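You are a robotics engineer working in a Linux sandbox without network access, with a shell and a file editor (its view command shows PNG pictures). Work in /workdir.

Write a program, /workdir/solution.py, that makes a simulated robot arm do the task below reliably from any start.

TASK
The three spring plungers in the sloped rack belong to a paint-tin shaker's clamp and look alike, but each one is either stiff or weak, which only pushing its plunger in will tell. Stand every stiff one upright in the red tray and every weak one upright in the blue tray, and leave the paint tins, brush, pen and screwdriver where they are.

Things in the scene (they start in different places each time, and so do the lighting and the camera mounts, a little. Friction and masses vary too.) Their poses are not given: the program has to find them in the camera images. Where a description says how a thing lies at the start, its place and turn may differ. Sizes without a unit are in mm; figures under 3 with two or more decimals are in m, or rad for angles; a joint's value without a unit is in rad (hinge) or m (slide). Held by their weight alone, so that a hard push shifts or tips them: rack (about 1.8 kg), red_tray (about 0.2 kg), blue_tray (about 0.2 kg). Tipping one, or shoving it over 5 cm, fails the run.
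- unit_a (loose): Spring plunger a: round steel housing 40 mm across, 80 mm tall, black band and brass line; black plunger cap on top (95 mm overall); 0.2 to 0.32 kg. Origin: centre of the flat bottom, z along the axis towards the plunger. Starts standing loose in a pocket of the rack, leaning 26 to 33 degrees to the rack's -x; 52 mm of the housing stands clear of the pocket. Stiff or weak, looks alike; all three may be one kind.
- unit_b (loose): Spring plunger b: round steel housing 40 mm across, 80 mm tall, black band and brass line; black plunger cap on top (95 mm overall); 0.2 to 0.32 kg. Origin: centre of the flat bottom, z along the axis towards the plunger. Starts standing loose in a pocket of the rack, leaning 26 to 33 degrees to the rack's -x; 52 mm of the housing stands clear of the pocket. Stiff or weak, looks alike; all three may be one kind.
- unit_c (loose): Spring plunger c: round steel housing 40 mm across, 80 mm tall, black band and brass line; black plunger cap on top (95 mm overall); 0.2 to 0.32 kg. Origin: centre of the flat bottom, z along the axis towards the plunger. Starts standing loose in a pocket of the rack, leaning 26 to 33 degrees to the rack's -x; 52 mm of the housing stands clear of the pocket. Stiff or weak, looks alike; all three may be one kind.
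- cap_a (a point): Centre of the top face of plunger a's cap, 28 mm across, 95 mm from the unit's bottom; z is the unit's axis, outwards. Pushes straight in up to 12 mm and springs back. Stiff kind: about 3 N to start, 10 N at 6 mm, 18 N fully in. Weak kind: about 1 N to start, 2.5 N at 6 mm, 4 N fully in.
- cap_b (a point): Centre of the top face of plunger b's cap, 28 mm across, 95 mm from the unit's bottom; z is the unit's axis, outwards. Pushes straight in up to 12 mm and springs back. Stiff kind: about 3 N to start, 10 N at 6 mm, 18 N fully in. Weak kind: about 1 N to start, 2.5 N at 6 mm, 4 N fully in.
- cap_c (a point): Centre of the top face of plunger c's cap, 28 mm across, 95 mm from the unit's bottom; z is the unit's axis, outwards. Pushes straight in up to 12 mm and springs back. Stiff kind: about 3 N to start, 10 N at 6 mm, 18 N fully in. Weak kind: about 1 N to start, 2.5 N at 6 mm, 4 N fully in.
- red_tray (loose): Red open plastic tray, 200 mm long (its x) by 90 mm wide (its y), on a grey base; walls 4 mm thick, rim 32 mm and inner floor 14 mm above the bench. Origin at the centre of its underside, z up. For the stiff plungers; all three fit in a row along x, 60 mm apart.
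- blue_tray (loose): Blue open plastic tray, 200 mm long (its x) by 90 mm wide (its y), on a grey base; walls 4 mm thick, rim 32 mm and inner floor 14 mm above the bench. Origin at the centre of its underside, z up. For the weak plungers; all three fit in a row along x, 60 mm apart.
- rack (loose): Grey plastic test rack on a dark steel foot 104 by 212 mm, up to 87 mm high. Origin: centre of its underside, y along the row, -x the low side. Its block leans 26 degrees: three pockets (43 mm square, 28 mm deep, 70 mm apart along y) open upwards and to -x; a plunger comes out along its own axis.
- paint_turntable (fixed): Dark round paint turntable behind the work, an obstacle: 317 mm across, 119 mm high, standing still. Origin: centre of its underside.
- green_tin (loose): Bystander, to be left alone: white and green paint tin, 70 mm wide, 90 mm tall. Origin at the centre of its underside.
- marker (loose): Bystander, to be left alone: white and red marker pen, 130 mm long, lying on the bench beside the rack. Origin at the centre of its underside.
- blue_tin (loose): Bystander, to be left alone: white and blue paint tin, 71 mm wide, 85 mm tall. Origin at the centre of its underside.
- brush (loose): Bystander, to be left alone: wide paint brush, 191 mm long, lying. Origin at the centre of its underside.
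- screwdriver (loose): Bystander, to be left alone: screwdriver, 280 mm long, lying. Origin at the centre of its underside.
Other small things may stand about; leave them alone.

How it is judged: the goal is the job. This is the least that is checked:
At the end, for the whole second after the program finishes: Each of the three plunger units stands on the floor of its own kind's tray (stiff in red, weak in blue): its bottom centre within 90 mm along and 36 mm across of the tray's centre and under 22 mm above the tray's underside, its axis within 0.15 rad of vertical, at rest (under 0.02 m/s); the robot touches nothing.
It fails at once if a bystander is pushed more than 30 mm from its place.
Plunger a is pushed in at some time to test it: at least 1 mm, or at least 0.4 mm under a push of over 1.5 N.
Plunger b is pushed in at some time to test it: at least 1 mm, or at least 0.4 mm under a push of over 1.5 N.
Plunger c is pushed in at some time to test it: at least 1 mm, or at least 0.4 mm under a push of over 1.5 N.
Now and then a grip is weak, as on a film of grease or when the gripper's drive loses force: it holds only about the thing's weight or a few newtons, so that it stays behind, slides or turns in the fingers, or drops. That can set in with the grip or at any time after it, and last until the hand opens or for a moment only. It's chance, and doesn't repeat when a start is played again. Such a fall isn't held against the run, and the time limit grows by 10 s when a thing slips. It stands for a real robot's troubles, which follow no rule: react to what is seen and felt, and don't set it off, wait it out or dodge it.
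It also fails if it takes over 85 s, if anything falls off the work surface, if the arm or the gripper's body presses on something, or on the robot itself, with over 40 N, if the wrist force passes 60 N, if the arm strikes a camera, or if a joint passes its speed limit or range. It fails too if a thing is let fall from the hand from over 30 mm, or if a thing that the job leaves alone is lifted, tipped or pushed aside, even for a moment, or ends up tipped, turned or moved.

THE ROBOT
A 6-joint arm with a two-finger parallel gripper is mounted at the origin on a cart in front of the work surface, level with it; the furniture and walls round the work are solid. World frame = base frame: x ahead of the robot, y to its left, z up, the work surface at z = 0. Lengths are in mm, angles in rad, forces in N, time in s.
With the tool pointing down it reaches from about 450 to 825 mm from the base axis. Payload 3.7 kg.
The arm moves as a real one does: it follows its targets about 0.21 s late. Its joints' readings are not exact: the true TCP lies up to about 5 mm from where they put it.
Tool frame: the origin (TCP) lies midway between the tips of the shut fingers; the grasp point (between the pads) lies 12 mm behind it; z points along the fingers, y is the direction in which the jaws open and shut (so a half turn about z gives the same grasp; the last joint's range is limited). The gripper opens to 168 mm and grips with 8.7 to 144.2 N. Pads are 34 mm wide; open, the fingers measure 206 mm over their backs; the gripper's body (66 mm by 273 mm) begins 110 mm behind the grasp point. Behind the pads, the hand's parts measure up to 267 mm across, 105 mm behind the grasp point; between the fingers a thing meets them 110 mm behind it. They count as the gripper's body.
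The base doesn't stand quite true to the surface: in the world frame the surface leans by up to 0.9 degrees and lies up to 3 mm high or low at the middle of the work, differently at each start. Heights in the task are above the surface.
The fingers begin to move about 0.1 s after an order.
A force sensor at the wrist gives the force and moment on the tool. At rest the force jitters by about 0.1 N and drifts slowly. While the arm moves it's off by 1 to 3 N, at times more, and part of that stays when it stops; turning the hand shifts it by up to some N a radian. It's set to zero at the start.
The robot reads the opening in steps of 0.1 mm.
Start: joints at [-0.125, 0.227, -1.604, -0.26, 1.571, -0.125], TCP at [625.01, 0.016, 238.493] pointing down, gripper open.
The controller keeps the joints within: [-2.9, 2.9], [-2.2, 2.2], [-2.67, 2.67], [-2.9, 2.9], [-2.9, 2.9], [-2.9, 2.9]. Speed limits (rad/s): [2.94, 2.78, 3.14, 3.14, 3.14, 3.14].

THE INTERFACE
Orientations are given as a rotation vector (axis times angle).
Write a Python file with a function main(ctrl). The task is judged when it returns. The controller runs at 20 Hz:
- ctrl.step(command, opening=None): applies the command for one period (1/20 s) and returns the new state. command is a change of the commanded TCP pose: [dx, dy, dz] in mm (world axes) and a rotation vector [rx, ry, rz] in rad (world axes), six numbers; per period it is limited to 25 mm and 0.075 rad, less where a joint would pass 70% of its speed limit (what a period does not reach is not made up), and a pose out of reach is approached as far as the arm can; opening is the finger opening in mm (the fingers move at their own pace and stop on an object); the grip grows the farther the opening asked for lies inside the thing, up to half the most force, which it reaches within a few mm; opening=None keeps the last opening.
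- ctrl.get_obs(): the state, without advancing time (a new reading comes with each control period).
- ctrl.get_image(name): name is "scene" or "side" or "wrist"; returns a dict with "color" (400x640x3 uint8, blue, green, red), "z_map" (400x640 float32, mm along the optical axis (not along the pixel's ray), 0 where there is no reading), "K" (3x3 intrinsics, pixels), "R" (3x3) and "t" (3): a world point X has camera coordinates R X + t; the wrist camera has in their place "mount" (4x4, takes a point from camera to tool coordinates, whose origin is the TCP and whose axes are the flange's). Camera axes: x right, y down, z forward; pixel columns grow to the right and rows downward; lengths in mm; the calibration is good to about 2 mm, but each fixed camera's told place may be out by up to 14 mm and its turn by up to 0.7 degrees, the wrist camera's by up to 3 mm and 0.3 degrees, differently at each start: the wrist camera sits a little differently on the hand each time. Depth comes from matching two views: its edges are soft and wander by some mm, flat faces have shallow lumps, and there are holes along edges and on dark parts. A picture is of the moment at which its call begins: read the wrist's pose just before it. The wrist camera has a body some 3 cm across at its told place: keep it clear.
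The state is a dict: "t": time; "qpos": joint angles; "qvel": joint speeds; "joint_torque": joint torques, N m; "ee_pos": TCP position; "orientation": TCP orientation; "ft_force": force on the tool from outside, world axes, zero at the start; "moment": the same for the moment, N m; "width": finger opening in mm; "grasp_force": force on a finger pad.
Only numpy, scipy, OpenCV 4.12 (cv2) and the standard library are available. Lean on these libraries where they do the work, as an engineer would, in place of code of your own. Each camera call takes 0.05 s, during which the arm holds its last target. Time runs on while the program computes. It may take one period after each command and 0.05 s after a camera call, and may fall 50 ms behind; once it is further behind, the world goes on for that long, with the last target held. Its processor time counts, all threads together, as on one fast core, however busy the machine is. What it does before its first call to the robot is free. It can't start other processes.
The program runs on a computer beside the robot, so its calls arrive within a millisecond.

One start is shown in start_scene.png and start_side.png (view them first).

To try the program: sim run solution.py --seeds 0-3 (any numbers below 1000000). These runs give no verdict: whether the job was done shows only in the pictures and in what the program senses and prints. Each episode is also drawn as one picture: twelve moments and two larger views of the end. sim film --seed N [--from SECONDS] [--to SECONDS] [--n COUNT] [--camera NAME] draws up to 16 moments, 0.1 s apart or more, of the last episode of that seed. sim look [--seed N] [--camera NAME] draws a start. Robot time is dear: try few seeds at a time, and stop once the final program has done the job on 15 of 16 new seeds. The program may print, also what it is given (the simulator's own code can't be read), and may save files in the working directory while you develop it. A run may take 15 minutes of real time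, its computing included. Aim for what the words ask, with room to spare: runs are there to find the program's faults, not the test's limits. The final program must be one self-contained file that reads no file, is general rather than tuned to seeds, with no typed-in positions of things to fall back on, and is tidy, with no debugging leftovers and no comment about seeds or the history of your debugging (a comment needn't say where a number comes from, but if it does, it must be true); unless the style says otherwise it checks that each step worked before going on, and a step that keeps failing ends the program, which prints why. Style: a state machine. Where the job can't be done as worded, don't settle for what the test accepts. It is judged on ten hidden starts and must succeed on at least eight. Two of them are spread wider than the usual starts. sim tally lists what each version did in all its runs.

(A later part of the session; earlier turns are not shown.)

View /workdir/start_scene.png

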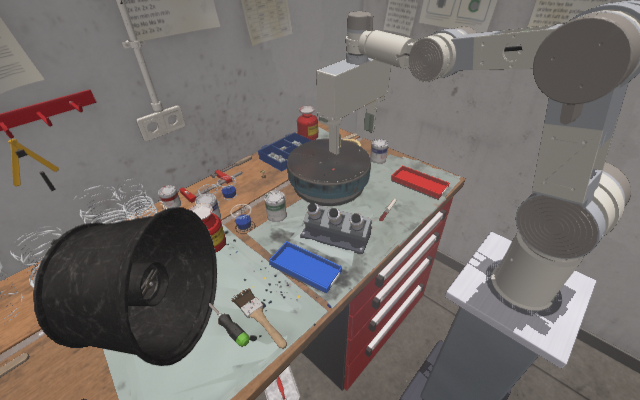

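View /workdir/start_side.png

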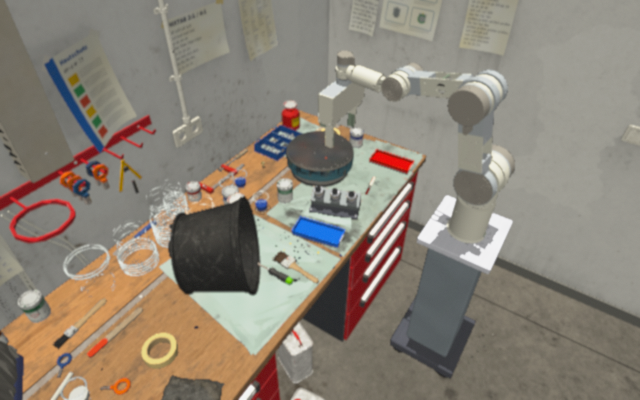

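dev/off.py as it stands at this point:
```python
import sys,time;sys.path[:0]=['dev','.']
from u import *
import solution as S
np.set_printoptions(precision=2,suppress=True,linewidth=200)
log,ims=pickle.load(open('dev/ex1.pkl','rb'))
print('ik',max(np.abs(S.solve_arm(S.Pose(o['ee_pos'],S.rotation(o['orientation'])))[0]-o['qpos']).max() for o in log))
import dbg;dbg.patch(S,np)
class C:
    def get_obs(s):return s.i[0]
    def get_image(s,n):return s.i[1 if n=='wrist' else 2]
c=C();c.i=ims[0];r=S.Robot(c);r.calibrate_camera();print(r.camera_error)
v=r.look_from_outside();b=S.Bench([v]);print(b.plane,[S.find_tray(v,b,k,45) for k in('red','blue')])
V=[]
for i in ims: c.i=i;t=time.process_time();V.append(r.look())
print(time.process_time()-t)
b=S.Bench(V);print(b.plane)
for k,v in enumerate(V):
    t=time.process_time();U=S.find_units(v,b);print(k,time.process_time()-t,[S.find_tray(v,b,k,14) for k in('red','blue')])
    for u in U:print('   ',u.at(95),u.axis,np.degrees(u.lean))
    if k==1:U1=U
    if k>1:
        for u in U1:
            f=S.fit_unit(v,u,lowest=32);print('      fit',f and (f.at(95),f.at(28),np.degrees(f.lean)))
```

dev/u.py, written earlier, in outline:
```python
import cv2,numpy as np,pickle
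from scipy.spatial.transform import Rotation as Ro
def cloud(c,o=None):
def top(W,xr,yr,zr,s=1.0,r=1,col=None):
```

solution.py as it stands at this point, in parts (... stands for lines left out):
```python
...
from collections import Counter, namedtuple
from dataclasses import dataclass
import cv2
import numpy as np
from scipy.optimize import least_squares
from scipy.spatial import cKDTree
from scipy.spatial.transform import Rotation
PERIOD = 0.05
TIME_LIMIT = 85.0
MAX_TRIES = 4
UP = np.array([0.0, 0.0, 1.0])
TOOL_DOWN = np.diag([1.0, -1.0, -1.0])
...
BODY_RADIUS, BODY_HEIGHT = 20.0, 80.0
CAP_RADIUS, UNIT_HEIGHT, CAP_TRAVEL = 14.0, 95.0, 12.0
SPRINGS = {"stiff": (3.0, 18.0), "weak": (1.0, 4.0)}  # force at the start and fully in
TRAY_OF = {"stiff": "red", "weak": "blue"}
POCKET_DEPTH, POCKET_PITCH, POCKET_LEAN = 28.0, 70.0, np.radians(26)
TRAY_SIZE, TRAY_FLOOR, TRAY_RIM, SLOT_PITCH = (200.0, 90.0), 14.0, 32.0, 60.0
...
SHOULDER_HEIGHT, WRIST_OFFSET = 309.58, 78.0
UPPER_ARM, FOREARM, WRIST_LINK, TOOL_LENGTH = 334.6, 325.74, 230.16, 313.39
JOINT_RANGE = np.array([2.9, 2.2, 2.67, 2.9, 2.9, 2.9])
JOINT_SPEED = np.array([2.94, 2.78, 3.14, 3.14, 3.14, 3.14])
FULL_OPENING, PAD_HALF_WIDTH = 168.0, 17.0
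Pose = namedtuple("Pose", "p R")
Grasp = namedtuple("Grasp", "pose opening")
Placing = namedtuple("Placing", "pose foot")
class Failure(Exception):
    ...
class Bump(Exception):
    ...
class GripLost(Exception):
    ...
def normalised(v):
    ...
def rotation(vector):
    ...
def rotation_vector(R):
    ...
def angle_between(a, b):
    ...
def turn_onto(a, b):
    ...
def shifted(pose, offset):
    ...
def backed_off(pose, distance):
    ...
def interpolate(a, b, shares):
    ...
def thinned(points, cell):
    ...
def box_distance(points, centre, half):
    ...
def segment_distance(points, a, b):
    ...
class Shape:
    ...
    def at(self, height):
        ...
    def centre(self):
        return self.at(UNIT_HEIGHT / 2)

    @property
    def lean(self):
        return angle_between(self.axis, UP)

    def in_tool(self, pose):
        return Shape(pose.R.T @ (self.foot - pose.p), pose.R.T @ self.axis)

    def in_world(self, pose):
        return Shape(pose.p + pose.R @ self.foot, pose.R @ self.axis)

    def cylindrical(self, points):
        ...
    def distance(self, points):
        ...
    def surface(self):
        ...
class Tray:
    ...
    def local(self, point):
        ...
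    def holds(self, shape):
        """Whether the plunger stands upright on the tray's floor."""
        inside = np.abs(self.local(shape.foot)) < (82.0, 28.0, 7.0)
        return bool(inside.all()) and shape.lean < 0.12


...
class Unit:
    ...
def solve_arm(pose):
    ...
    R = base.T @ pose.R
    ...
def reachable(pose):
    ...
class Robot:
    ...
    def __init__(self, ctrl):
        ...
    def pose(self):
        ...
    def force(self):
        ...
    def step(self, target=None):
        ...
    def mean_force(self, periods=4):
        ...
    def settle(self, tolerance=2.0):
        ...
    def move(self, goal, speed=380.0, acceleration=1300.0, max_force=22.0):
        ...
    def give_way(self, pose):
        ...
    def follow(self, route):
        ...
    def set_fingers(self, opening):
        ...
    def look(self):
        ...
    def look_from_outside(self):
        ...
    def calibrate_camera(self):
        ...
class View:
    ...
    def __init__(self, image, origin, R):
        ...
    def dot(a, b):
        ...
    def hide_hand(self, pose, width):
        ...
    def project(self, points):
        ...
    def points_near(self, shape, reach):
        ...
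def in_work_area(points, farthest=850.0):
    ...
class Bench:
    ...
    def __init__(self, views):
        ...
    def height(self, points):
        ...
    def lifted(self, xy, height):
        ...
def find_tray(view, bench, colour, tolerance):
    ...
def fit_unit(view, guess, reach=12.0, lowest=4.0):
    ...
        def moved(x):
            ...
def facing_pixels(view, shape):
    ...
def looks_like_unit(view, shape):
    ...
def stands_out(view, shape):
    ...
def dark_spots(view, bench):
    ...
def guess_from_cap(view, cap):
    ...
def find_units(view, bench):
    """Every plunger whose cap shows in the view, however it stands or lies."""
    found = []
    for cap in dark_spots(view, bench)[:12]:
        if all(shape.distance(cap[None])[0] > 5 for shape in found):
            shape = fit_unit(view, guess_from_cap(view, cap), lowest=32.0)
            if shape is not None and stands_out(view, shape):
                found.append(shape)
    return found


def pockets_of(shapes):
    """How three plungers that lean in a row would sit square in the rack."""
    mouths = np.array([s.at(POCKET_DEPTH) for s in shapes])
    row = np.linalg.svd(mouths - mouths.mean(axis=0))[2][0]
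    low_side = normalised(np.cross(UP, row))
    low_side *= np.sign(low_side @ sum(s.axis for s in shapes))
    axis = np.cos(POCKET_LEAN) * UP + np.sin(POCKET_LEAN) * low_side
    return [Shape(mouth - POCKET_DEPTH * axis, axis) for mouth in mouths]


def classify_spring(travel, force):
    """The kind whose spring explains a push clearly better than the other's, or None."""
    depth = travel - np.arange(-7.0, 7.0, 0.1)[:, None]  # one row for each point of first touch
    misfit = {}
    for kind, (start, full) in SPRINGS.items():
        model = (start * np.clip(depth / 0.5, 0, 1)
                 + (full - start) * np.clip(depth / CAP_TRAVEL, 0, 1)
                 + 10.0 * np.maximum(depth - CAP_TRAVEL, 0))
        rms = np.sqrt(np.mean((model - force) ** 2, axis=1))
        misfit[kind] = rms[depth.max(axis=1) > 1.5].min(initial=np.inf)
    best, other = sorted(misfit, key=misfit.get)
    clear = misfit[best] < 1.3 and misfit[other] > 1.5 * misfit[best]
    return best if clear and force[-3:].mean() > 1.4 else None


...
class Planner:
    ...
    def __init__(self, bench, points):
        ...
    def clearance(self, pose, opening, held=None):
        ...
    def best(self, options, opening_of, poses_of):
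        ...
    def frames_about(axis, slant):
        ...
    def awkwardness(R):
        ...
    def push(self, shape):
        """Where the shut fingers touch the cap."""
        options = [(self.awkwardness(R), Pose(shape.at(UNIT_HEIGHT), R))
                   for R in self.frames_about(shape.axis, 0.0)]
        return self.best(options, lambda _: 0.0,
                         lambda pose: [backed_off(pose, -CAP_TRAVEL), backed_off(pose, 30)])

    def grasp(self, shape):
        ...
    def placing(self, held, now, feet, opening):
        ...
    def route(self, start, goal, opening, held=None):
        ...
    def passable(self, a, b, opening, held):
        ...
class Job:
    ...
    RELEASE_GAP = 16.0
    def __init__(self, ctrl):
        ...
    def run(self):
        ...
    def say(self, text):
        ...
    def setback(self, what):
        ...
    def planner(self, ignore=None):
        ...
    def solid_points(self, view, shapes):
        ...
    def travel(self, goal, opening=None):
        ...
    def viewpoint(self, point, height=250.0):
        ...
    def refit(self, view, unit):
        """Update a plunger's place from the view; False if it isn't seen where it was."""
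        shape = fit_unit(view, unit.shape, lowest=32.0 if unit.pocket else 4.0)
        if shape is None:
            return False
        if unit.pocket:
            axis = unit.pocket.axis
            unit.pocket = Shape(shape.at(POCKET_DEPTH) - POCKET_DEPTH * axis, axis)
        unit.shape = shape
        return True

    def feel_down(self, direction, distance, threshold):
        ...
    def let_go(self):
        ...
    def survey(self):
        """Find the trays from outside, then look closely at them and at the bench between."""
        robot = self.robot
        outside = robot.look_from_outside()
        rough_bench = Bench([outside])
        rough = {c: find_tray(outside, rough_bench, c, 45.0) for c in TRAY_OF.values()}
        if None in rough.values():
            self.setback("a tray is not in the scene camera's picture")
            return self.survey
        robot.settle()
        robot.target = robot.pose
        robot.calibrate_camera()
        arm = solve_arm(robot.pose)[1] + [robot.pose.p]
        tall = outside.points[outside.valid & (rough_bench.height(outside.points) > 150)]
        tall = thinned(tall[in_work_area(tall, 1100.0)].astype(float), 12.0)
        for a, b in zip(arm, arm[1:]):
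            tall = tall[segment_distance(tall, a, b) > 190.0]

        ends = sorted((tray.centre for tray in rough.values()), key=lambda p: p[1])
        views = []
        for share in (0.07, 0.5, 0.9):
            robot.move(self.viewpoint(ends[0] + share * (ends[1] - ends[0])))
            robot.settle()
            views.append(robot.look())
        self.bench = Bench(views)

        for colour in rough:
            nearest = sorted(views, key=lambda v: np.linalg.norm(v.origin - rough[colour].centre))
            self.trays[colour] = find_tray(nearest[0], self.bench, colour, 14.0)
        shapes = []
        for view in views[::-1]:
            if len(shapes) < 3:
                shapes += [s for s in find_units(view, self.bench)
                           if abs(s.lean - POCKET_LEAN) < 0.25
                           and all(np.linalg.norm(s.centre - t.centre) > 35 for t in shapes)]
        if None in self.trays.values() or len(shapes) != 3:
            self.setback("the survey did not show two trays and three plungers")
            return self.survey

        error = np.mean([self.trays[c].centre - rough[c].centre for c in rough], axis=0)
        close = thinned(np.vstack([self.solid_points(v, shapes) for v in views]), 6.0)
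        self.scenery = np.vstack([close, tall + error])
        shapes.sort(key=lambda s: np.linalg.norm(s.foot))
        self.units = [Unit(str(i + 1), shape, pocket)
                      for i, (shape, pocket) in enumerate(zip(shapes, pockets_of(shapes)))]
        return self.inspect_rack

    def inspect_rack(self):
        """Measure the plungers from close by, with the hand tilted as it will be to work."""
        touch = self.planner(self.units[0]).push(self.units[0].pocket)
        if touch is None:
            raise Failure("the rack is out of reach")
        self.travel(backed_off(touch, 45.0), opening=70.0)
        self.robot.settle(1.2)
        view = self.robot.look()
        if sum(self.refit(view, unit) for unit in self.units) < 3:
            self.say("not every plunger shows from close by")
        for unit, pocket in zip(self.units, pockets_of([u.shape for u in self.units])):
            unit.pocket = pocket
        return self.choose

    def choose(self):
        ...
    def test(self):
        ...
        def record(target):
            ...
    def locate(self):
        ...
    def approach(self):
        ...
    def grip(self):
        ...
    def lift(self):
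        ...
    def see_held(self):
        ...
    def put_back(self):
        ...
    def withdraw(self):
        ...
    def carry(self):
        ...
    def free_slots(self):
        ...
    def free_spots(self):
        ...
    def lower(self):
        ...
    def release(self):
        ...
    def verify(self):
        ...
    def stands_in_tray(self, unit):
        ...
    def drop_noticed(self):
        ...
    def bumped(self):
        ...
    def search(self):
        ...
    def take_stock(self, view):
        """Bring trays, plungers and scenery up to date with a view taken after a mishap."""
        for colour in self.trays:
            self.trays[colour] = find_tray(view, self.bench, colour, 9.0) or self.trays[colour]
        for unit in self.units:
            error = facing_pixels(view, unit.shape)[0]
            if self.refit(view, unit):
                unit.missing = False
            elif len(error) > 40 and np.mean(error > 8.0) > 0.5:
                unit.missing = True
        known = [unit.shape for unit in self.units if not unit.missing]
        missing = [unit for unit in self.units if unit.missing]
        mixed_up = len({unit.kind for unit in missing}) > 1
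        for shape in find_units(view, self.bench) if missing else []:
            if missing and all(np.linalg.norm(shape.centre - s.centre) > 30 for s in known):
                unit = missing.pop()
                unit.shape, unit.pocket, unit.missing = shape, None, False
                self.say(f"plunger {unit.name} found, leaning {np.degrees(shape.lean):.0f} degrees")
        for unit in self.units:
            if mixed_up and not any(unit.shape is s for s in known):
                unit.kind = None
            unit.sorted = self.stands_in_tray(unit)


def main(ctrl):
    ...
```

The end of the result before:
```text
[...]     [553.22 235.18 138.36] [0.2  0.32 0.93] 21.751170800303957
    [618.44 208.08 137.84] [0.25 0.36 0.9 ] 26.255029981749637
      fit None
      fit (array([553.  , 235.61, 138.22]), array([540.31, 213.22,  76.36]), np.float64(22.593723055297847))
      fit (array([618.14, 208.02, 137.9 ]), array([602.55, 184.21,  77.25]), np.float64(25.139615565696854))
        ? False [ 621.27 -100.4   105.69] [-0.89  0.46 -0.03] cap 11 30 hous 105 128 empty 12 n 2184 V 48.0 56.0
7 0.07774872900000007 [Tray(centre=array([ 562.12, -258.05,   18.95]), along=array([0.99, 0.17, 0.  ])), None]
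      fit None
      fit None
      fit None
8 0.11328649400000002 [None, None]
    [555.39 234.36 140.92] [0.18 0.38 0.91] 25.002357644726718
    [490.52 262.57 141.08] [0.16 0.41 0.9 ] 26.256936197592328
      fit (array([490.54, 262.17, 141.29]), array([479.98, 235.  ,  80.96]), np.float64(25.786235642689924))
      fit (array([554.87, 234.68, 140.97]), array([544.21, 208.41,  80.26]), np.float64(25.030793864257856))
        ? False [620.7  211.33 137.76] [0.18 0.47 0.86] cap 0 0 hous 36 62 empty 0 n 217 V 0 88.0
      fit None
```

```bash
cd /workdir; python3 - <<'E'
s=open('solution.py').read()
def rep(a,b):
    global s
    assert s.count(a)==1,a
    s=s.replace(a,b)
rep('''    def in_tool(self''','''    @property
    def cap(self):
        return self.at(UNIT_HEIGHT)

    def squared(self, axis):
        """The same cap, which is what the camera measures best, on the given axis."""
        return Shape(self.cap - UNIT_HEIGHT * axis, axis)

    def overlaps(self, other):
        return other.distance(self.at(np.array([[20.0], [50.0], [88.0]]))).min() < 0

    def in_tool(self''')
rep('''shape.lean < 0.12''','''shape.lean < 0.1''')
a=s.index('def pockets_of');b=s.index('def classify_spring')
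s=s[:a]+'''def pocket_axis(shapes):
    """The direction of the rack's pockets, from the three plungers that lean in them."""
    caps = np.array([shape.cap for shape in shapes])
    low_side = normalised(np.cross(UP, np.linalg.svd(caps - caps.mean(axis=0))[2][0]))
    low_side *= np.sign(low_side @ sum(shape.axis for shape in shapes))
    return np.cos(POCKET_LEAN) * UP + np.sin(POCKET_LEAN) * low_side


def face_near(view, seat):
    """Points of the rack's sloping face round a seated plunger, relative to the pocket's mouth."""
    points = view.points_near(seat, 45.0)
    rows, columns, _, _ = view.project(points)
    points = points - seat.at(POCKET_DEPTH)
    return points[(np.abs(points @ seat.axis) < 3.5)
                  & (view.normals[rows, columns] @ seat.axis > 0.93)]


def pocket_of(view, shape, axis):
    """How the plunger would sit square in its pocket, which is central on the rack's face."""
    seat = shape.squared(axis)
    row = normalised(np.cross(UP, axis))
    across = np.cross(axis, row)
    face = face_near(view, seat)
    face = face[np.abs(face @ row) < 48]
    if len(face) > 150:
        edges = np.percentile(face @ across, (1, 99))
        if 50 < edges[1] - edges[0] < 72:
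            seat.foot = seat.foot + edges.mean() * across
    return seat


'''+s[b:]
rep('''            if shape is not None and stands_out(view, shape):
                found.append(shape)''','''            if shape is not None and stands_out(view, shape):
                error, _, on_cap = facing_pixels(view, shape)
                if np.sum(np.abs(error[~on_cap]) < 3.0) >= 50:
                    found.append(shape)''')
rep('''            axis = unit.pocket.axis
            unit.pocket = Shape(shape.at(POCKET_DEPTH) - POCKET_DEPTH * axis, axis)
        unit.shape = shape
''','''            unit.pocket = pocket_of(view, shape, unit.pocket.axis)
            shape = shape.squared(normalised(shape.cap - unit.pocket.at(POCKET_DEPTH)))
        unit.shape = shape.squared(UP) if shape.lean < 0.15 else shape
''')
rep("all(np.linalg.norm(s.centre - t.centre) > 35 for t in shapes)","not any(s.overlaps(t) for t in shapes)")
rep("all(np.linalg.norm(shape.centre - s.centre) > 30 for s in known)","not any(shape.overlaps(s) for s in known)")
rep('''        self.units = [Unit(str(i + 1), shape, pocket)
                      for i, (shape, pocket) in enumerate(zip(shapes, pockets_of(shapes)))]
''','''        axis = pocket_axis(shapes)
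        self.units = [Unit(str(number), shape.squared(axis), shape.squared(axis))
                      for number, shape in enumerate(shapes, 1)]
''')
rep('''        for unit, pocket in zip(self.units, pockets_of([u.shape for u in self.units])):
            unit.pocket = pocket
''','''        axis = pocket_axis([unit.pocket for unit in self.units])
        for unit in self.units:
            unit.pocket = unit.pocket.squared(axis)
''')
rep("Pose(shape.at(UNIT_HEIGHT), R)","Pose(shape.cap, R)")
open('solution.py','w').write(s)
E
cat >> dev/off.py <<'E'
ax=S.pocket_axis(U1);print(ax)
for v in V[1:5]:
  for u in U1:
    f=S.fit_unit(v,u,lowest=32);seat=f.squared(ax);fc=S.face_near(v,seat);row=S.normalised(np.cross(S.UP,ax));ac=np.cross(ax,row);fc=fc[abs(fc@row)<48]
    print('face',len(fc),np.percentile(fc@ac,(1,99)),np.median(fc@ax),S.pocket_of(v,f,ax).foot-seat.foot)
E
OMP_NUM_THREADS=1 python3 dev/off.py | grep -v '? \|fit' | grep -v '^[1-8] '
cat > dev/rec.py <<'E'
import pickle,glob,numpy as np,traceback
SRC=open('/workdir/solution.py').read()
S={'__name__':'sol'}
import sys,types
M=types.ModuleType('sol');sys.modules['sol']=M;exec(compile(SRC,'solution.py','exec'),M.__dict__)
class Rec:
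    def __init__(s,c): s.c=c;s.log=[];s.ims=[];s.state='';s.o=None
    def step(s,d,op=None):
        o=s.c.step(d,op);s.o=o;s.log.append(dict(o,state=s.state,op=op));return o
    def get_obs(s): s.o=s.c.get_obs();return s.o
    def get_image(s,n):
        i=s.c.get_image(n);s.ims.append((s.state,n,s.o,i));return i
def main(ctrl,hook=None):
    r=Rec(ctrl);job=M.Job(r);ev=[]
    np.set_printoptions(precision=1,suppress=True,linewidth=200)
    if hook:hook(job,M)
    for n in 'survey inspect_rack test locate approach grip lift put_back withdraw carry lower release verify drop_noticed bumped search nudge review'.split():
        if not hasattr(job,n):continue
        def w(n=n,f=getattr(job,n)):
            r.state=n;ev.append((n,round(job.robot.obs['t'],1),job.held,job.unit and job.unit.shape,job.unit and job.unit.pocket));return f()
        setattr(job,n,w)
    try: job.run()
    except M.Failure as e: job.say(f'gave up: {e}')
    except Exception: print(traceback.format_exc())
    finally:
        k=len(glob.glob('/workdir/dev/r_*.pkl'));print('rec',k,'cam',job.robot.camera_error)
        d=lambda x:x and dict(x.__dict__)
        pickle.dump(dict(log=r.log,ims=r.ims,ev=[(e[0],e[1],d(e[2]),d(e[3]),d(e[4])) for e in ev],scenery=job.scenery,trays={k:d(v) for k,v in job.trays.items()}),open(f'/workdir/dev/r_{k}.pkl','wb'))
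E
sim run dev/rec.py --seeds 0
```

```text
ik 2.4424906541753444e-15
[-2.55 -0.49  0.  ]
[-0.01  0.02  8.56] [Tray(centre=array([ 537.07, -238.47,   12.55]), along=array([0.99, 0.15, 0.  ])), Tray(centre=array([513.22, 445.65,  23.1 ]), along=array([ 0.97, -0.24, -0.  ]))]
0.03361754300000008
[0.   0.01 6.66]
0 0.10476255400000001 [None, None]
    [619.52 208.59 141.12] [0.13 0.38 0.91] 23.932928844633327
    [489.4  262.96 139.94] [0.16 0.38 0.91] 24.437548034638926
    [553.78 235.99 139.82] [0.14 0.4  0.91] 24.918682461351246
    [618.91 209.22 139.21] [0.18 0.4  0.9 ] 26.017999203548236
    [488.23 263.65 138.54] [0.13 0.42 0.9 ] 26.40081754603409
    [488.73 262.1  139.57] [0.15 0.36 0.92] 23.098611863075618
    [552.21 236.05 139.  ] [0.1  0.41 0.91] 24.810178062832144
    [488.87 263.43 139.2 ] [0.16 0.4  0.9 ] 25.479085793501614
    [555.39 234.36 140.92] [0.18 0.38 0.91] 25.002357644726718
    [490.52 262.57 141.08] [0.16 0.41 0.9 ] 26.256936197592328
[0.17 0.4  0.9 ]
face 693 [-24.7   31.08] 0.22606979626041226 [-1.1  -2.65  1.4 ]
face 1374 [-25.66  30.91] 0.08785036731484053 [-0.9  -2.18  1.15]
face 1041 [-25.11  31.62] 0.10142512631722003 [-1.12 -2.7   1.43]
face 349 [-26.15  30.88] 0.07315322675225547 [-0.82 -1.96  1.04]
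face 1123 [-27.55  27.97] 0.026785726830840472 [-0.07 -0.18  0.09]
face 1148 [-27.92  27.88] 0.14674955513155177 [ 0.01  0.01 -0.01]
face 428 [-28.86  28.57] -0.33050425436785724 [ 0.05  0.12 -0.06]
face 1473 [-28.42  27.8 ] 0.05408748967899306 [ 0.11  0.26 -0.14]
face 1749 [-27.94  28.87] 0.06472419733767833 [-0.16 -0.39  0.21]
face 400 [-27.67  28.77] -0.7270803439030987 [-0.19 -0.46  0.24]
face 1501 [-27.4   29.79] -0.055458235820230434 [-0.41 -1.    0.53]
face 1766 [-28.72  29.18] 0.01922604765203533 [-0.08 -0.19  0.1 ]
seed 0: ran (55.0 s, 0.85 s of it while the program computed)
  peaks (forces smoothed over 0.04 s; joint_speed as a share of its limit): {'wrist_N': 19.84, 'joint_speed': 0.3}
  printed:
     10.2 s  plunger 1 is stiff: 8.4 N at 7.1 mm
     13.6 s  plunger 2 is stiff: 8.8 N at 7.0 mm
     16.9 s  plunger 3 is stiff: 7.3 N at 5.5 mm
     27.3 s  plunger 3 stands in the red tray
     40.2 s  plunger 2 stands in the red tray
     53.5 s  plunger 1 stands in the red tray
     53.5 s  done: all three plungers stand in their trays
    rec 0 cam [-2.5 -0.4  0. ]
seed 0 drawn, picture: /workdir/pics/film_3_0.png
1 run
```

View /workdir/pics/film_3_0.png

```bash
cd /workdir; cat > dev/tr.py <<'E'
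import sys;sys.path[:0]=['dev','.']
from u import *
np.set_printoptions(precision=1,suppress=True,linewidth=200)
d=pickle.load(open(f'dev/r_{sys.argv[1]}.pkl','rb'))
if len(sys.argv)>2:
    for o in d['log'][::int(sys.argv[4]) if len(sys.argv)>4 else 1]:
        if float(sys.argv[2])<=o['t']<=float(sys.argv[3]):print(f"{o['t']:.2f} {o['state']:8}",o['ee_pos'],o['ft_force'],round(o['width'],1),round(o['grasp_force'],1))
else:
    for e in d['ev']:print(e[0],e[1],e[2] and (e[2]['foot'],np.degrees(e[2]['axis'][:2])),'|',e[3] and (e[3]['foot'],np.degrees(np.arccos(e[3]['axis'][2])).round(1)))
    print(d['trays'])
    L=[cv2.putText(cv2.resize(i[3]['color'],(480,300)),f"{i[0]} {i[2]['t']:.1f}",(5,290),0,.7,(0,255,255),2) for i in d['ims']]
    cv2.imwrite('dev/v.png',grid(L,4))
E
python3 dev/tr.py 0; python3 dev/tr.py 0 8.3 10.3; python3 dev/tr.py 0 18.5 26.5 2
```

View /workdir/dev/v.png

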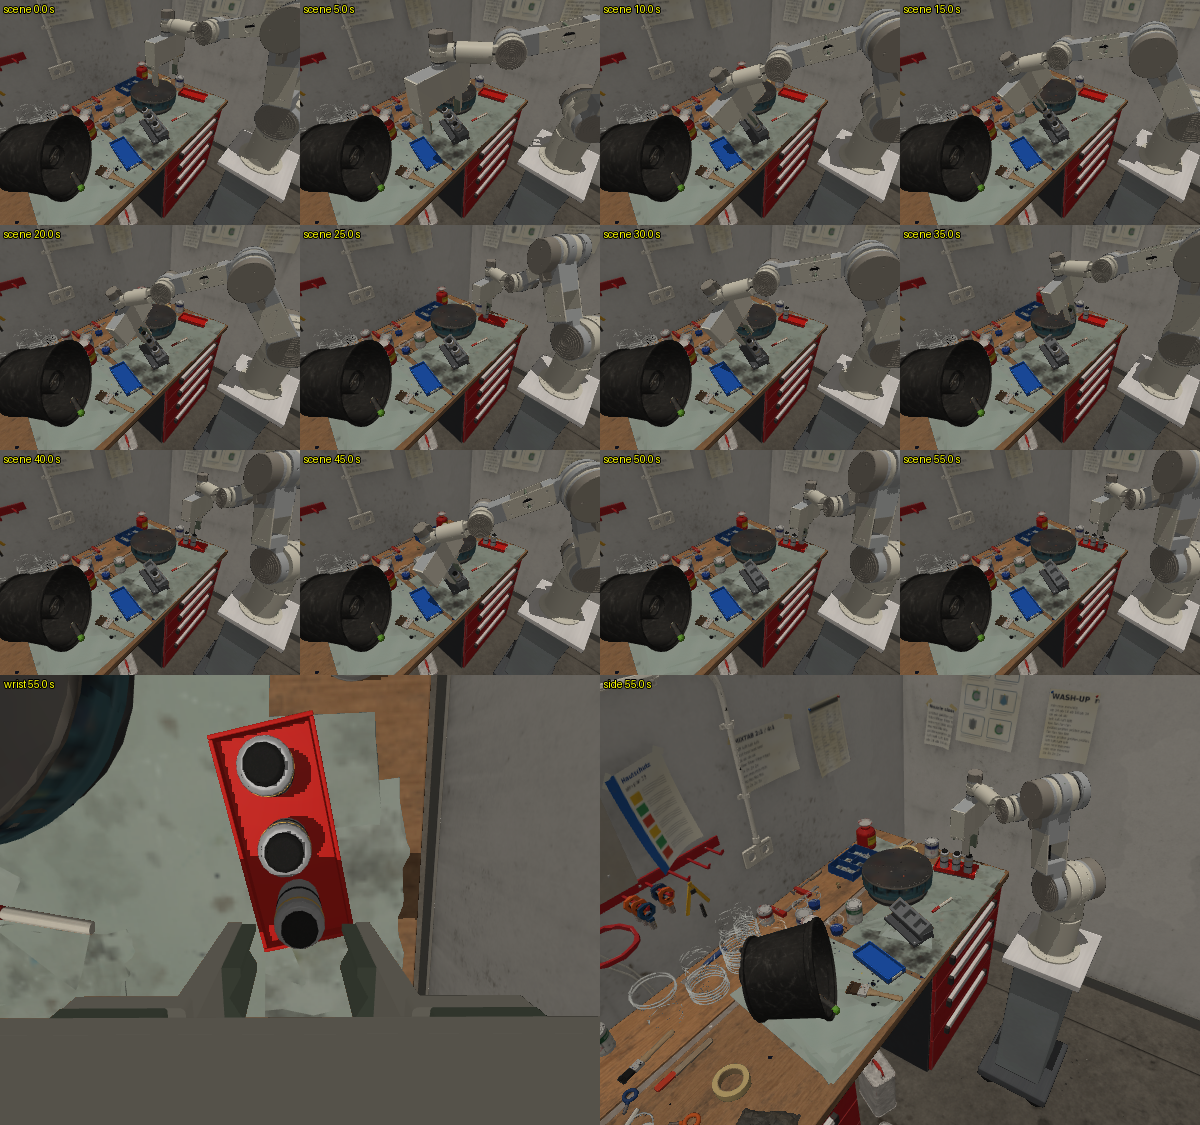

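```text
survey 0.0 None | None
inspect_rack 5.0 None | None
test 6.9 None | (array([471.9, 224.2,  53.8]), np.float64(26.0))
test 10.2 None | (array([536.8, 196.9,  53.6]), np.float64(26.4))
test 13.6 None | (array([602.8, 169.9,  53.3]), np.float64(25.3))
approach 16.9 None | (array([602.8, 169.9,  53.3]), np.float64(25.3))
grip 19.2 None | (array([602.2, 171.2,  53.2]), np.float64(25.4))
lift 19.6 (array([-0.4, -0.3, 39.7]), array([0.1, 0. ])) | (array([602.2, 171.2,  53.2]), np.float64(25.4))
carry 20.5 (array([ 0.5, -1.1, 39.8]), array([-0.3,  0.7])) | (array([602.2, 171.2,  53.2]), np.float64(25.4))
lower 24.2 (array([ 0.5, -1.1, 39.8]), array([-0.3,  0.7])) | (array([602.2, 171.2,  53.2]), np.float64(25.4))
release 26.0 (array([ 1. , -1.1, 39.7]), array([-0.8,  0.8])) | (array([602.2, 171.2,  53.2]), np.float64(25.4))
verify 27.3 None | (array([ 622. , -247.3,   17.8]), np.float64(0.0))
approach 27.3 None | (array([536.8, 196.9,  53.6]), np.float64(26.4))
grip 32.0 None | (array([536.9, 197.9,  53.3]), np.float64(25.8))
lift 32.4 (array([-0.5, -0.4, 39.7]), array([0.1, 0. ])) | (array([536.9, 197.9,  53.3]), np.float64(25.8))
carry 33.3 (array([ 0.5, -0.4, 39.9]), array([0., 0.])) | (array([536.9, 197.9,  53.3]), np.float64(25.8))
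lower 37.1 (array([ 0.5, -0.4, 39.9]), array([0., 0.])) | (array([536.9, 197.9,  53.3]), np.float64(25.8))
release 39.0 (array([ 0.7, -1.3, 39.6]), array([-0.4,  1.1])) | (array([536.9, 197.9,  53.3]), np.float64(25.8))
verify 40.2 None | (array([ 562.8, -257.6,   17.5]), np.float64(0.0))
approach 40.2 None | (array([471.9, 224.2,  53.8]), np.float64(26.0))
grip 45.5 None | (array([472.3, 224.5,  53.2]), np.float64(25.8))
lift 45.9 (array([-0.5, -0.4, 39.7]), array([0.1, 0. ])) | (array([472.3, 224.5,  53.2]), np.float64(25.8))
carry 46.7 (array([ 0.8, -0.5, 39.7]), array([-0.4,  0.1])) | (array([472.3, 224.5,  53.2]), np.float64(25.8))
lower 50.4 (array([ 0.8, -0.5, 39.7]), array([-0.4,  0.1])) | (array([472.3, 224.5,  53.2]), np.float64(25.8))
release 52.2 (array([ 0.2,  0.4, 39.6]), array([ 0.1, -0.8])) | (array([472.3, 224.5,  53.2]), np.float64(25.8))
verify 53.5 None | (array([ 504.1, -268.2,   17.1]), np.float64(0.0))
{'red': {'centre': array([ 561.6, -257.1,   19.4]), 'along': array([1. , 0.2, 0. ])}, 'blue': {'centre': array([534. , 443.8,  27.7]), 'along': array([ 1. , -0.2, -0. ])}}
8.32 test     [489.3 265.2 145.4] [ 0.  -0.4 -0.4] 0.4 0.0
8.38 test     [489.3 265.2 145.3] [-0.  -0.2 -0.6] 0.4 0.0
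8.43 test     [489.2 265.2 145.3] [ 0.  -0.1 -0.4] 0.4 0.0
8.47 test     [489.2 265.2 145.2] [-0.1 -0.2 -0.3] 0.4 0.0
8.53 test     [489.2 265.2 145.2] [-0.1 -0.  -0.3] 0.4 0.0
8.57 test     [489.2 265.1 145. ] [ 0.1 -0.1 -0.5] 0.4 0.0
8.62 test     [489.1 265.  144.7] [ 0.1 -0.4 -0.5] 0.4 0.0
8.68 test     [489.  264.8 144.2] [ 0.  -0.3 -0.6] 0.4 0.0
8.72 test     [488.9 264.5 143.7] [ 0.3 -0.1 -0.2] 0.4 0.0
8.78 test     [488.7 264.2 143.1] [ 0.6 -0.1 -0.6] 0.4 0.0
8.82 test     [488.6 263.9 142.5] [-0.   0.  -0.9] 0.4 0.0
8.88 test     [488.5 263.6 141.9] [-0.1 -0.2 -0.8] 0.4 0.0
8.93 test     [488.4 263.3 141.3] [-0.2 -0.2 -0.2] 0.4 0.0
8.97 test     [488.3 263.1 140.7] [-0.1 -0.5 -0.2] 0.4 0.0
9.03 test     [488.2 262.8 140. ] [-0.1 -0.3 -0.2] 0.4 0.0
9.07 test     [488.1 262.5 139.4] [-0.2 -0.4 -0.3] 0.4 0.0
9.12 test     [488.  262.2 138.8] [-0.  -0.2 -0.2] 0.4 0.0
9.18 test     [487.8 262.  138.2] [-0.  -0.2 -0.4] 0.4 0.0
9.22 test     [487.8 261.7 137.6] [-0.1  0.1  0.3] 0.4 0.5
9.28 test     [487.8 261.5 137.1] [0.2 1.  2.8] 0.4 1.6
9.32 test     [487.8 261.4 136.6] [0.3 1.3 3.2] 0.4 1.8
9.38 test     [487.7 261.1 136.1] [0.3 1.5 3.8] 0.4 2.1
9.43 test     [487.6 260.9 135.5] [0.2 1.8 4.6] 0.4 2.5
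9.47 test     [487.5 260.6 134.9] [0.3 1.8 5.2] 0.4 2.9
9.53 test     [487.4 260.3 134.3] [0.3 2.2 5.5] 0.4 3.3
9.57 test     [487.4 260.1 133.7] [0.4 2.3 6.2] 0.4 3.6
9.62 test     [487.3 259.9 133.3] [0.6 2.5 6.9] 0.4 3.8
9.68 test     [487.3 259.8 133. ] [0.2 2.3 7.2] 0.4 4.0
9.72 test     [487.3 259.7 132.9] [0.1 2.6 7.1] 0.4 4.1
9.78 test     [487.3 259.7 132.8] [0.1 2.6 7.5] 0.4 4.1
9.82 test     [487.3 259.7 132.8] [0.3 2.6 7.4] 0.4 4.1
9.88 test     [487.3 259.7 132.7] [0.1 2.7 7.5] 0.4 4.2
9.93 test     [487.3 259.7 132.7] [0.3 2.6 7.5] 0.4 4.2
9.97 test     [487.3 259.7 132.7] [0.1 2.6 7.5] 0.4 4.1
10.03 test     [487.2 259.6 132.8] [0.2 2.9 6.1] 0.4 4.0
10.07 test     [487.1 259.6 133.6] [-0.2  2.9  4.4] 0.4 3.5
10.12 test     [487.3 260.2 135.9] [0.5 3.1 0.7] 0.4 2.2
10.18 test     [488.  261.3 139.5] [-0.3 -0.3 -1.4] 0.4 0.0
10.22 test     [489.  263.  143.8] [-1.2  0.  -0.7] 0.4 0.0
10.28 test     [490.2 265.3 148.2] [-0.5 -0.5  0.2] 0.4 0.0
18.52 approach [615.7 202.  122.7] [-0.5 -0.2 -0.4] 62.1 0.0
18.62 approach [613.5 197.1 111.9] [-0.9  0.9 -1.4] 62.1 0.0
18.73 approach [611.4 192.6 102.2] [-0.4 -0.1 -1.2] 62.1 0.0
18.82 approach [610.  189.3  95.3] [-0.6  0.6 -1.3] 62.1 0.0
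18.93 approach [609.6 187.6  91.9] [-0.1 -0.4 -1. ] 62.1 0.0
19.02 approach [609.6 187.2  90.7] [-0.3 -0.3 -0.7] 62.1 0.0
19.12 approach [609.6 187.1  90.1] [-0.3 -0.3 -0.3] 62.1 0.0
19.23 approach [609.4 187.   89.6] [-0.4  0.1 -0.2] 62.1 0.0
19.32 grip     [609.3 186.9  89.2] [-0.3 -0.  -0.6] 62.1 0.0
19.43 grip     [609.2 186.8  89. ] [-0.3 -0.  -0.6] 52.4 0.0
19.52 grip     [609.2 186.7  89. ] [-0.3  1.6 -0.7] 38.7 72.5
19.62 grip     [609.2 186.7  89. ] [-0.   0.8 -0.4] 38.7 72.1
19.73 lift     [609.2 186.7  89. ] [-0.1  0.8 -0.2] 38.7 72.1
19.82 lift     [608.9 186.6  89.1] [-0.4 -0.3 -3.7] 38.7 72.1
19.93 lift     [609.1 187.2  92. ] [-0.9 -0.9 -3.8] 38.7 72.1
20.02 lift     [610.9 190.3  98.9] [-0.4 -0.7 -3.6] 38.7 72.1
20.12 lift     [612.9 194.9 107.7] [-0.1 -0.6 -2.9] 38.7 72.1
20.23 lift     [614.8 199.  116.4] [-0.9  0.3 -2.5] 38.7 72.1
20.32 lift     [616.1 202.1 122.8] [ 0.2  0.5 -2.1] 38.7 72.1
20.43 lift     [616.4 203.2 125.6] [-0.2  0.2 -2.5] 38.7 72.1
20.52 lift     [616.2 203.4 126.3] [-0.2 -0.2 -2.8] 38.7 72.1
20.74 carry    [616.1 203.4 126.4] [-0.3 -0.1 -3.4] 38.7 72.1
20.84 carry    [615.5 203.2 127.5] [-0.2 -0.1 -4.5] 38.7 72.1
20.94 carry    [614.8 203.1 134.9] [-1.3 -1.1 -5.7] 38.7 72.1
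21.04 carry    [615.7 203.5 150.6] [-1.2 -0.2 -3.8] 38.7 72.1
21.14 carry    [616.8 203.9 168.8] [-0.1  0.9 -1.6] 38.7 72.1
21.24 carry    [617.6 204.2 182.8] [ 0.8 -0.  -0.3] 38.7 72.1
21.34 carry    [617.1 203.7 188.6] [-0.9  0.6 -2.3] 38.7 72.1
21.44 carry    [616.1 199.5 189.5] [-0.9  1.8 -2.5] 38.7 72.1
21.54 carry    [615.8 189.7 189.5] [-1.3  1.9 -2.7] 38.7 72.1
21.64 carry    [616.2 174.7 190.2] [-0.   2.6 -2.9] 38.7 72.1
21.74 carry    [616.7 154.7 190.8] [-0.1  1.9 -2.9] 38.7 72.1
21.84 carry    [617.3 129.9 191.3] [ 1.4  1.8 -2. ] 38.7 72.1
21.94 carry    [617.9 100.9 191.7] [ 0.7  2.2 -1.5] 38.7 72.1
22.04 carry    [618.4  68.6 192. ] [-0.4  0.8 -1.8] 38.7 72.1
22.14 carry    [618.9  33.8 192.3] [ 0.7  1.2 -3.1] 38.7 72.1
22.24 carry    [619.3  -2.6 192.4] [-1.  -0.  -1.7] 38.7 72.1
22.34 carry    [619.6 -39.4 192.4] [-0.2  0.8 -2.9] 38.7 72.1
22.44 carry    [619.8 -75.8 192.4] [-1.   0.6 -2.9] 38.7 72.1
22.54 carry    [ 619.9 -110.7  192.5] [-0.7  0.4 -3.1] 38.7 72.1
22.64 carry    [ 619.6 -143.2  192.4] [-1.8 -1.3 -1.9] 38.7 72.1
22.74 carry    [ 619.2 -172.3  191.9] [-0.8 -0.9 -1.1] 38.7 72.1
22.84 carry    [ 619.1 -197.4  191.6] [ 1.1 -0.6 -3.1] 38.7 72.1
22.94 carry    [ 619.1 -217.8  191.4] [-1.1 -0.3 -2. ] 38.7 72.1
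23.04 carry    [ 619.5 -232.9  191.6] [-0.8 -2.1 -2.1] 38.7 72.1
23.14 carry    [ 620.  -241.6  191.5] [-0.5 -1.1 -2. ] 38.7 72.1
23.24 carry    [ 620.6 -244.9  190.1] [-0.9 -0.4 -1.8] 38.7 72.1
23.34 carry    [ 622.6 -246.3  184.3] [0.6 0.1 0.7] 38.7 72.1
23.44 carry    [ 622.8 -246.5  169.1] [-0.4  0.7 -0.8] 38.7 72.1
23.54 carry    [ 622.6 -246.4  148.1] [ 0.8  0.8 -2.3] 38.7 72.1
23.64 carry    [ 622.  -246.1  125.8] [-0.5  0.8 -4.1] 38.7 72.1
23.74 carry    [ 620.9 -245.6  106.9] [-0.2  0.6 -4.2] 38.7 72.1
23.84 carry    [ 620.2 -245.3   95.9] [ 0.3  0.5 -4.6] 38.7 72.1
23.94 carry    [ 620.8 -246.2   93.5] [ 0.5  0.2 -3.1] 38.7 72.1
24.04 carry    [ 621.7 -247.2   94.1] [-0.1  0.2 -2.4] 38.7 72.1
24.14 carry    [ 621.7 -247.6   94. ] [ 0.1  0.1 -2.3] 38.7 72.1
24.24 carry    [ 621.4 -247.6   93.3] [ 0.5  0.  -2.4] 38.7 72.1
24.39 lower    [ 621.1 -247.6   92.3] [-0.1  0.1 -2.3] 38.7 72.1
24.49 lower    [ 621.4 -247.8   91.2] [-0.2 -0.2 -1.2] 38.7 72.1
24.59 lower    [ 621.7 -247.9   85.7] [ 0.4  0.2 -0. ] 38.7 72.1
24.69 lower    [ 620.6 -247.4   75.6] [-0.5  0.5 -3. ] 38.7 72.1
24.79 lower    [ 619.2 -246.8   67.3] [-1.  -0.1 -4.2] 38.7 72.1
24.89 lower    [ 619.4 -246.9   65.2] [-0.1  0.3 -3.4] 38.7 72.1
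24.99 lower    [ 620.3 -247.4   65.9] [-0.1 -0.2 -2.2] 38.7 72.1
25.09 lower    [ 620.5 -247.5   66.1] [ 0.1  0.1 -2.5] 38.7 72.1
25.19 lower    [ 620.4 -247.5   66. ] [ 0.   0.1 -2.5] 38.7 72.1
25.29 lower    [ 620.4 -247.5   66. ] [ 0.   0.1 -2.4] 38.7 72.1
25.39 lower    [ 620.7 -247.6   66.1] [-0.   0.1 -2.2] 38.7 72.1
25.49 lower    [ 620.7 -247.6   65.2] [ 0.4  0.3 -2.1] 38.7 72.1
25.59 lower    [ 620.5 -247.5   63.3] [ 0.3 -0.1 -2.5] 38.7 72.1
25.69 lower    [ 620.3 -247.4   61.6] [-0.5  0.1 -2.3] 38.7 72.1
25.79 lower    [ 620.3 -247.4   60.1] [-0.1  0.2 -2.4] 38.7 72.1
25.89 lower    [ 620.3 -247.4   58.8] [-0.1  0.3 -2.3] 38.7 72.1
25.99 lower    [ 620.5 -247.5   57.6] [-2.7  0.9  7.6] 38.7 72.1
26.09 release  [ 621.3 -248.    57.5] [-3.2  1.2 15.4] 38.7 72.1
26.19 release  [ 621.  -247.9   57.2] [-0.6  0.2 -0.9] 42.0 0.0
26.29 release  [ 620.2 -247.4   56.5] [-0.3  0.3 -0.5] 53.3 0.0
26.39 release  [ 620.3 -247.5   56.8] [ 0.1 -0.2  0. ] 55.6 0.0
26.49 release  [ 620.3 -247.5   57.6] [ 0.1  0.1 -0.3] 55.9 0.0
```

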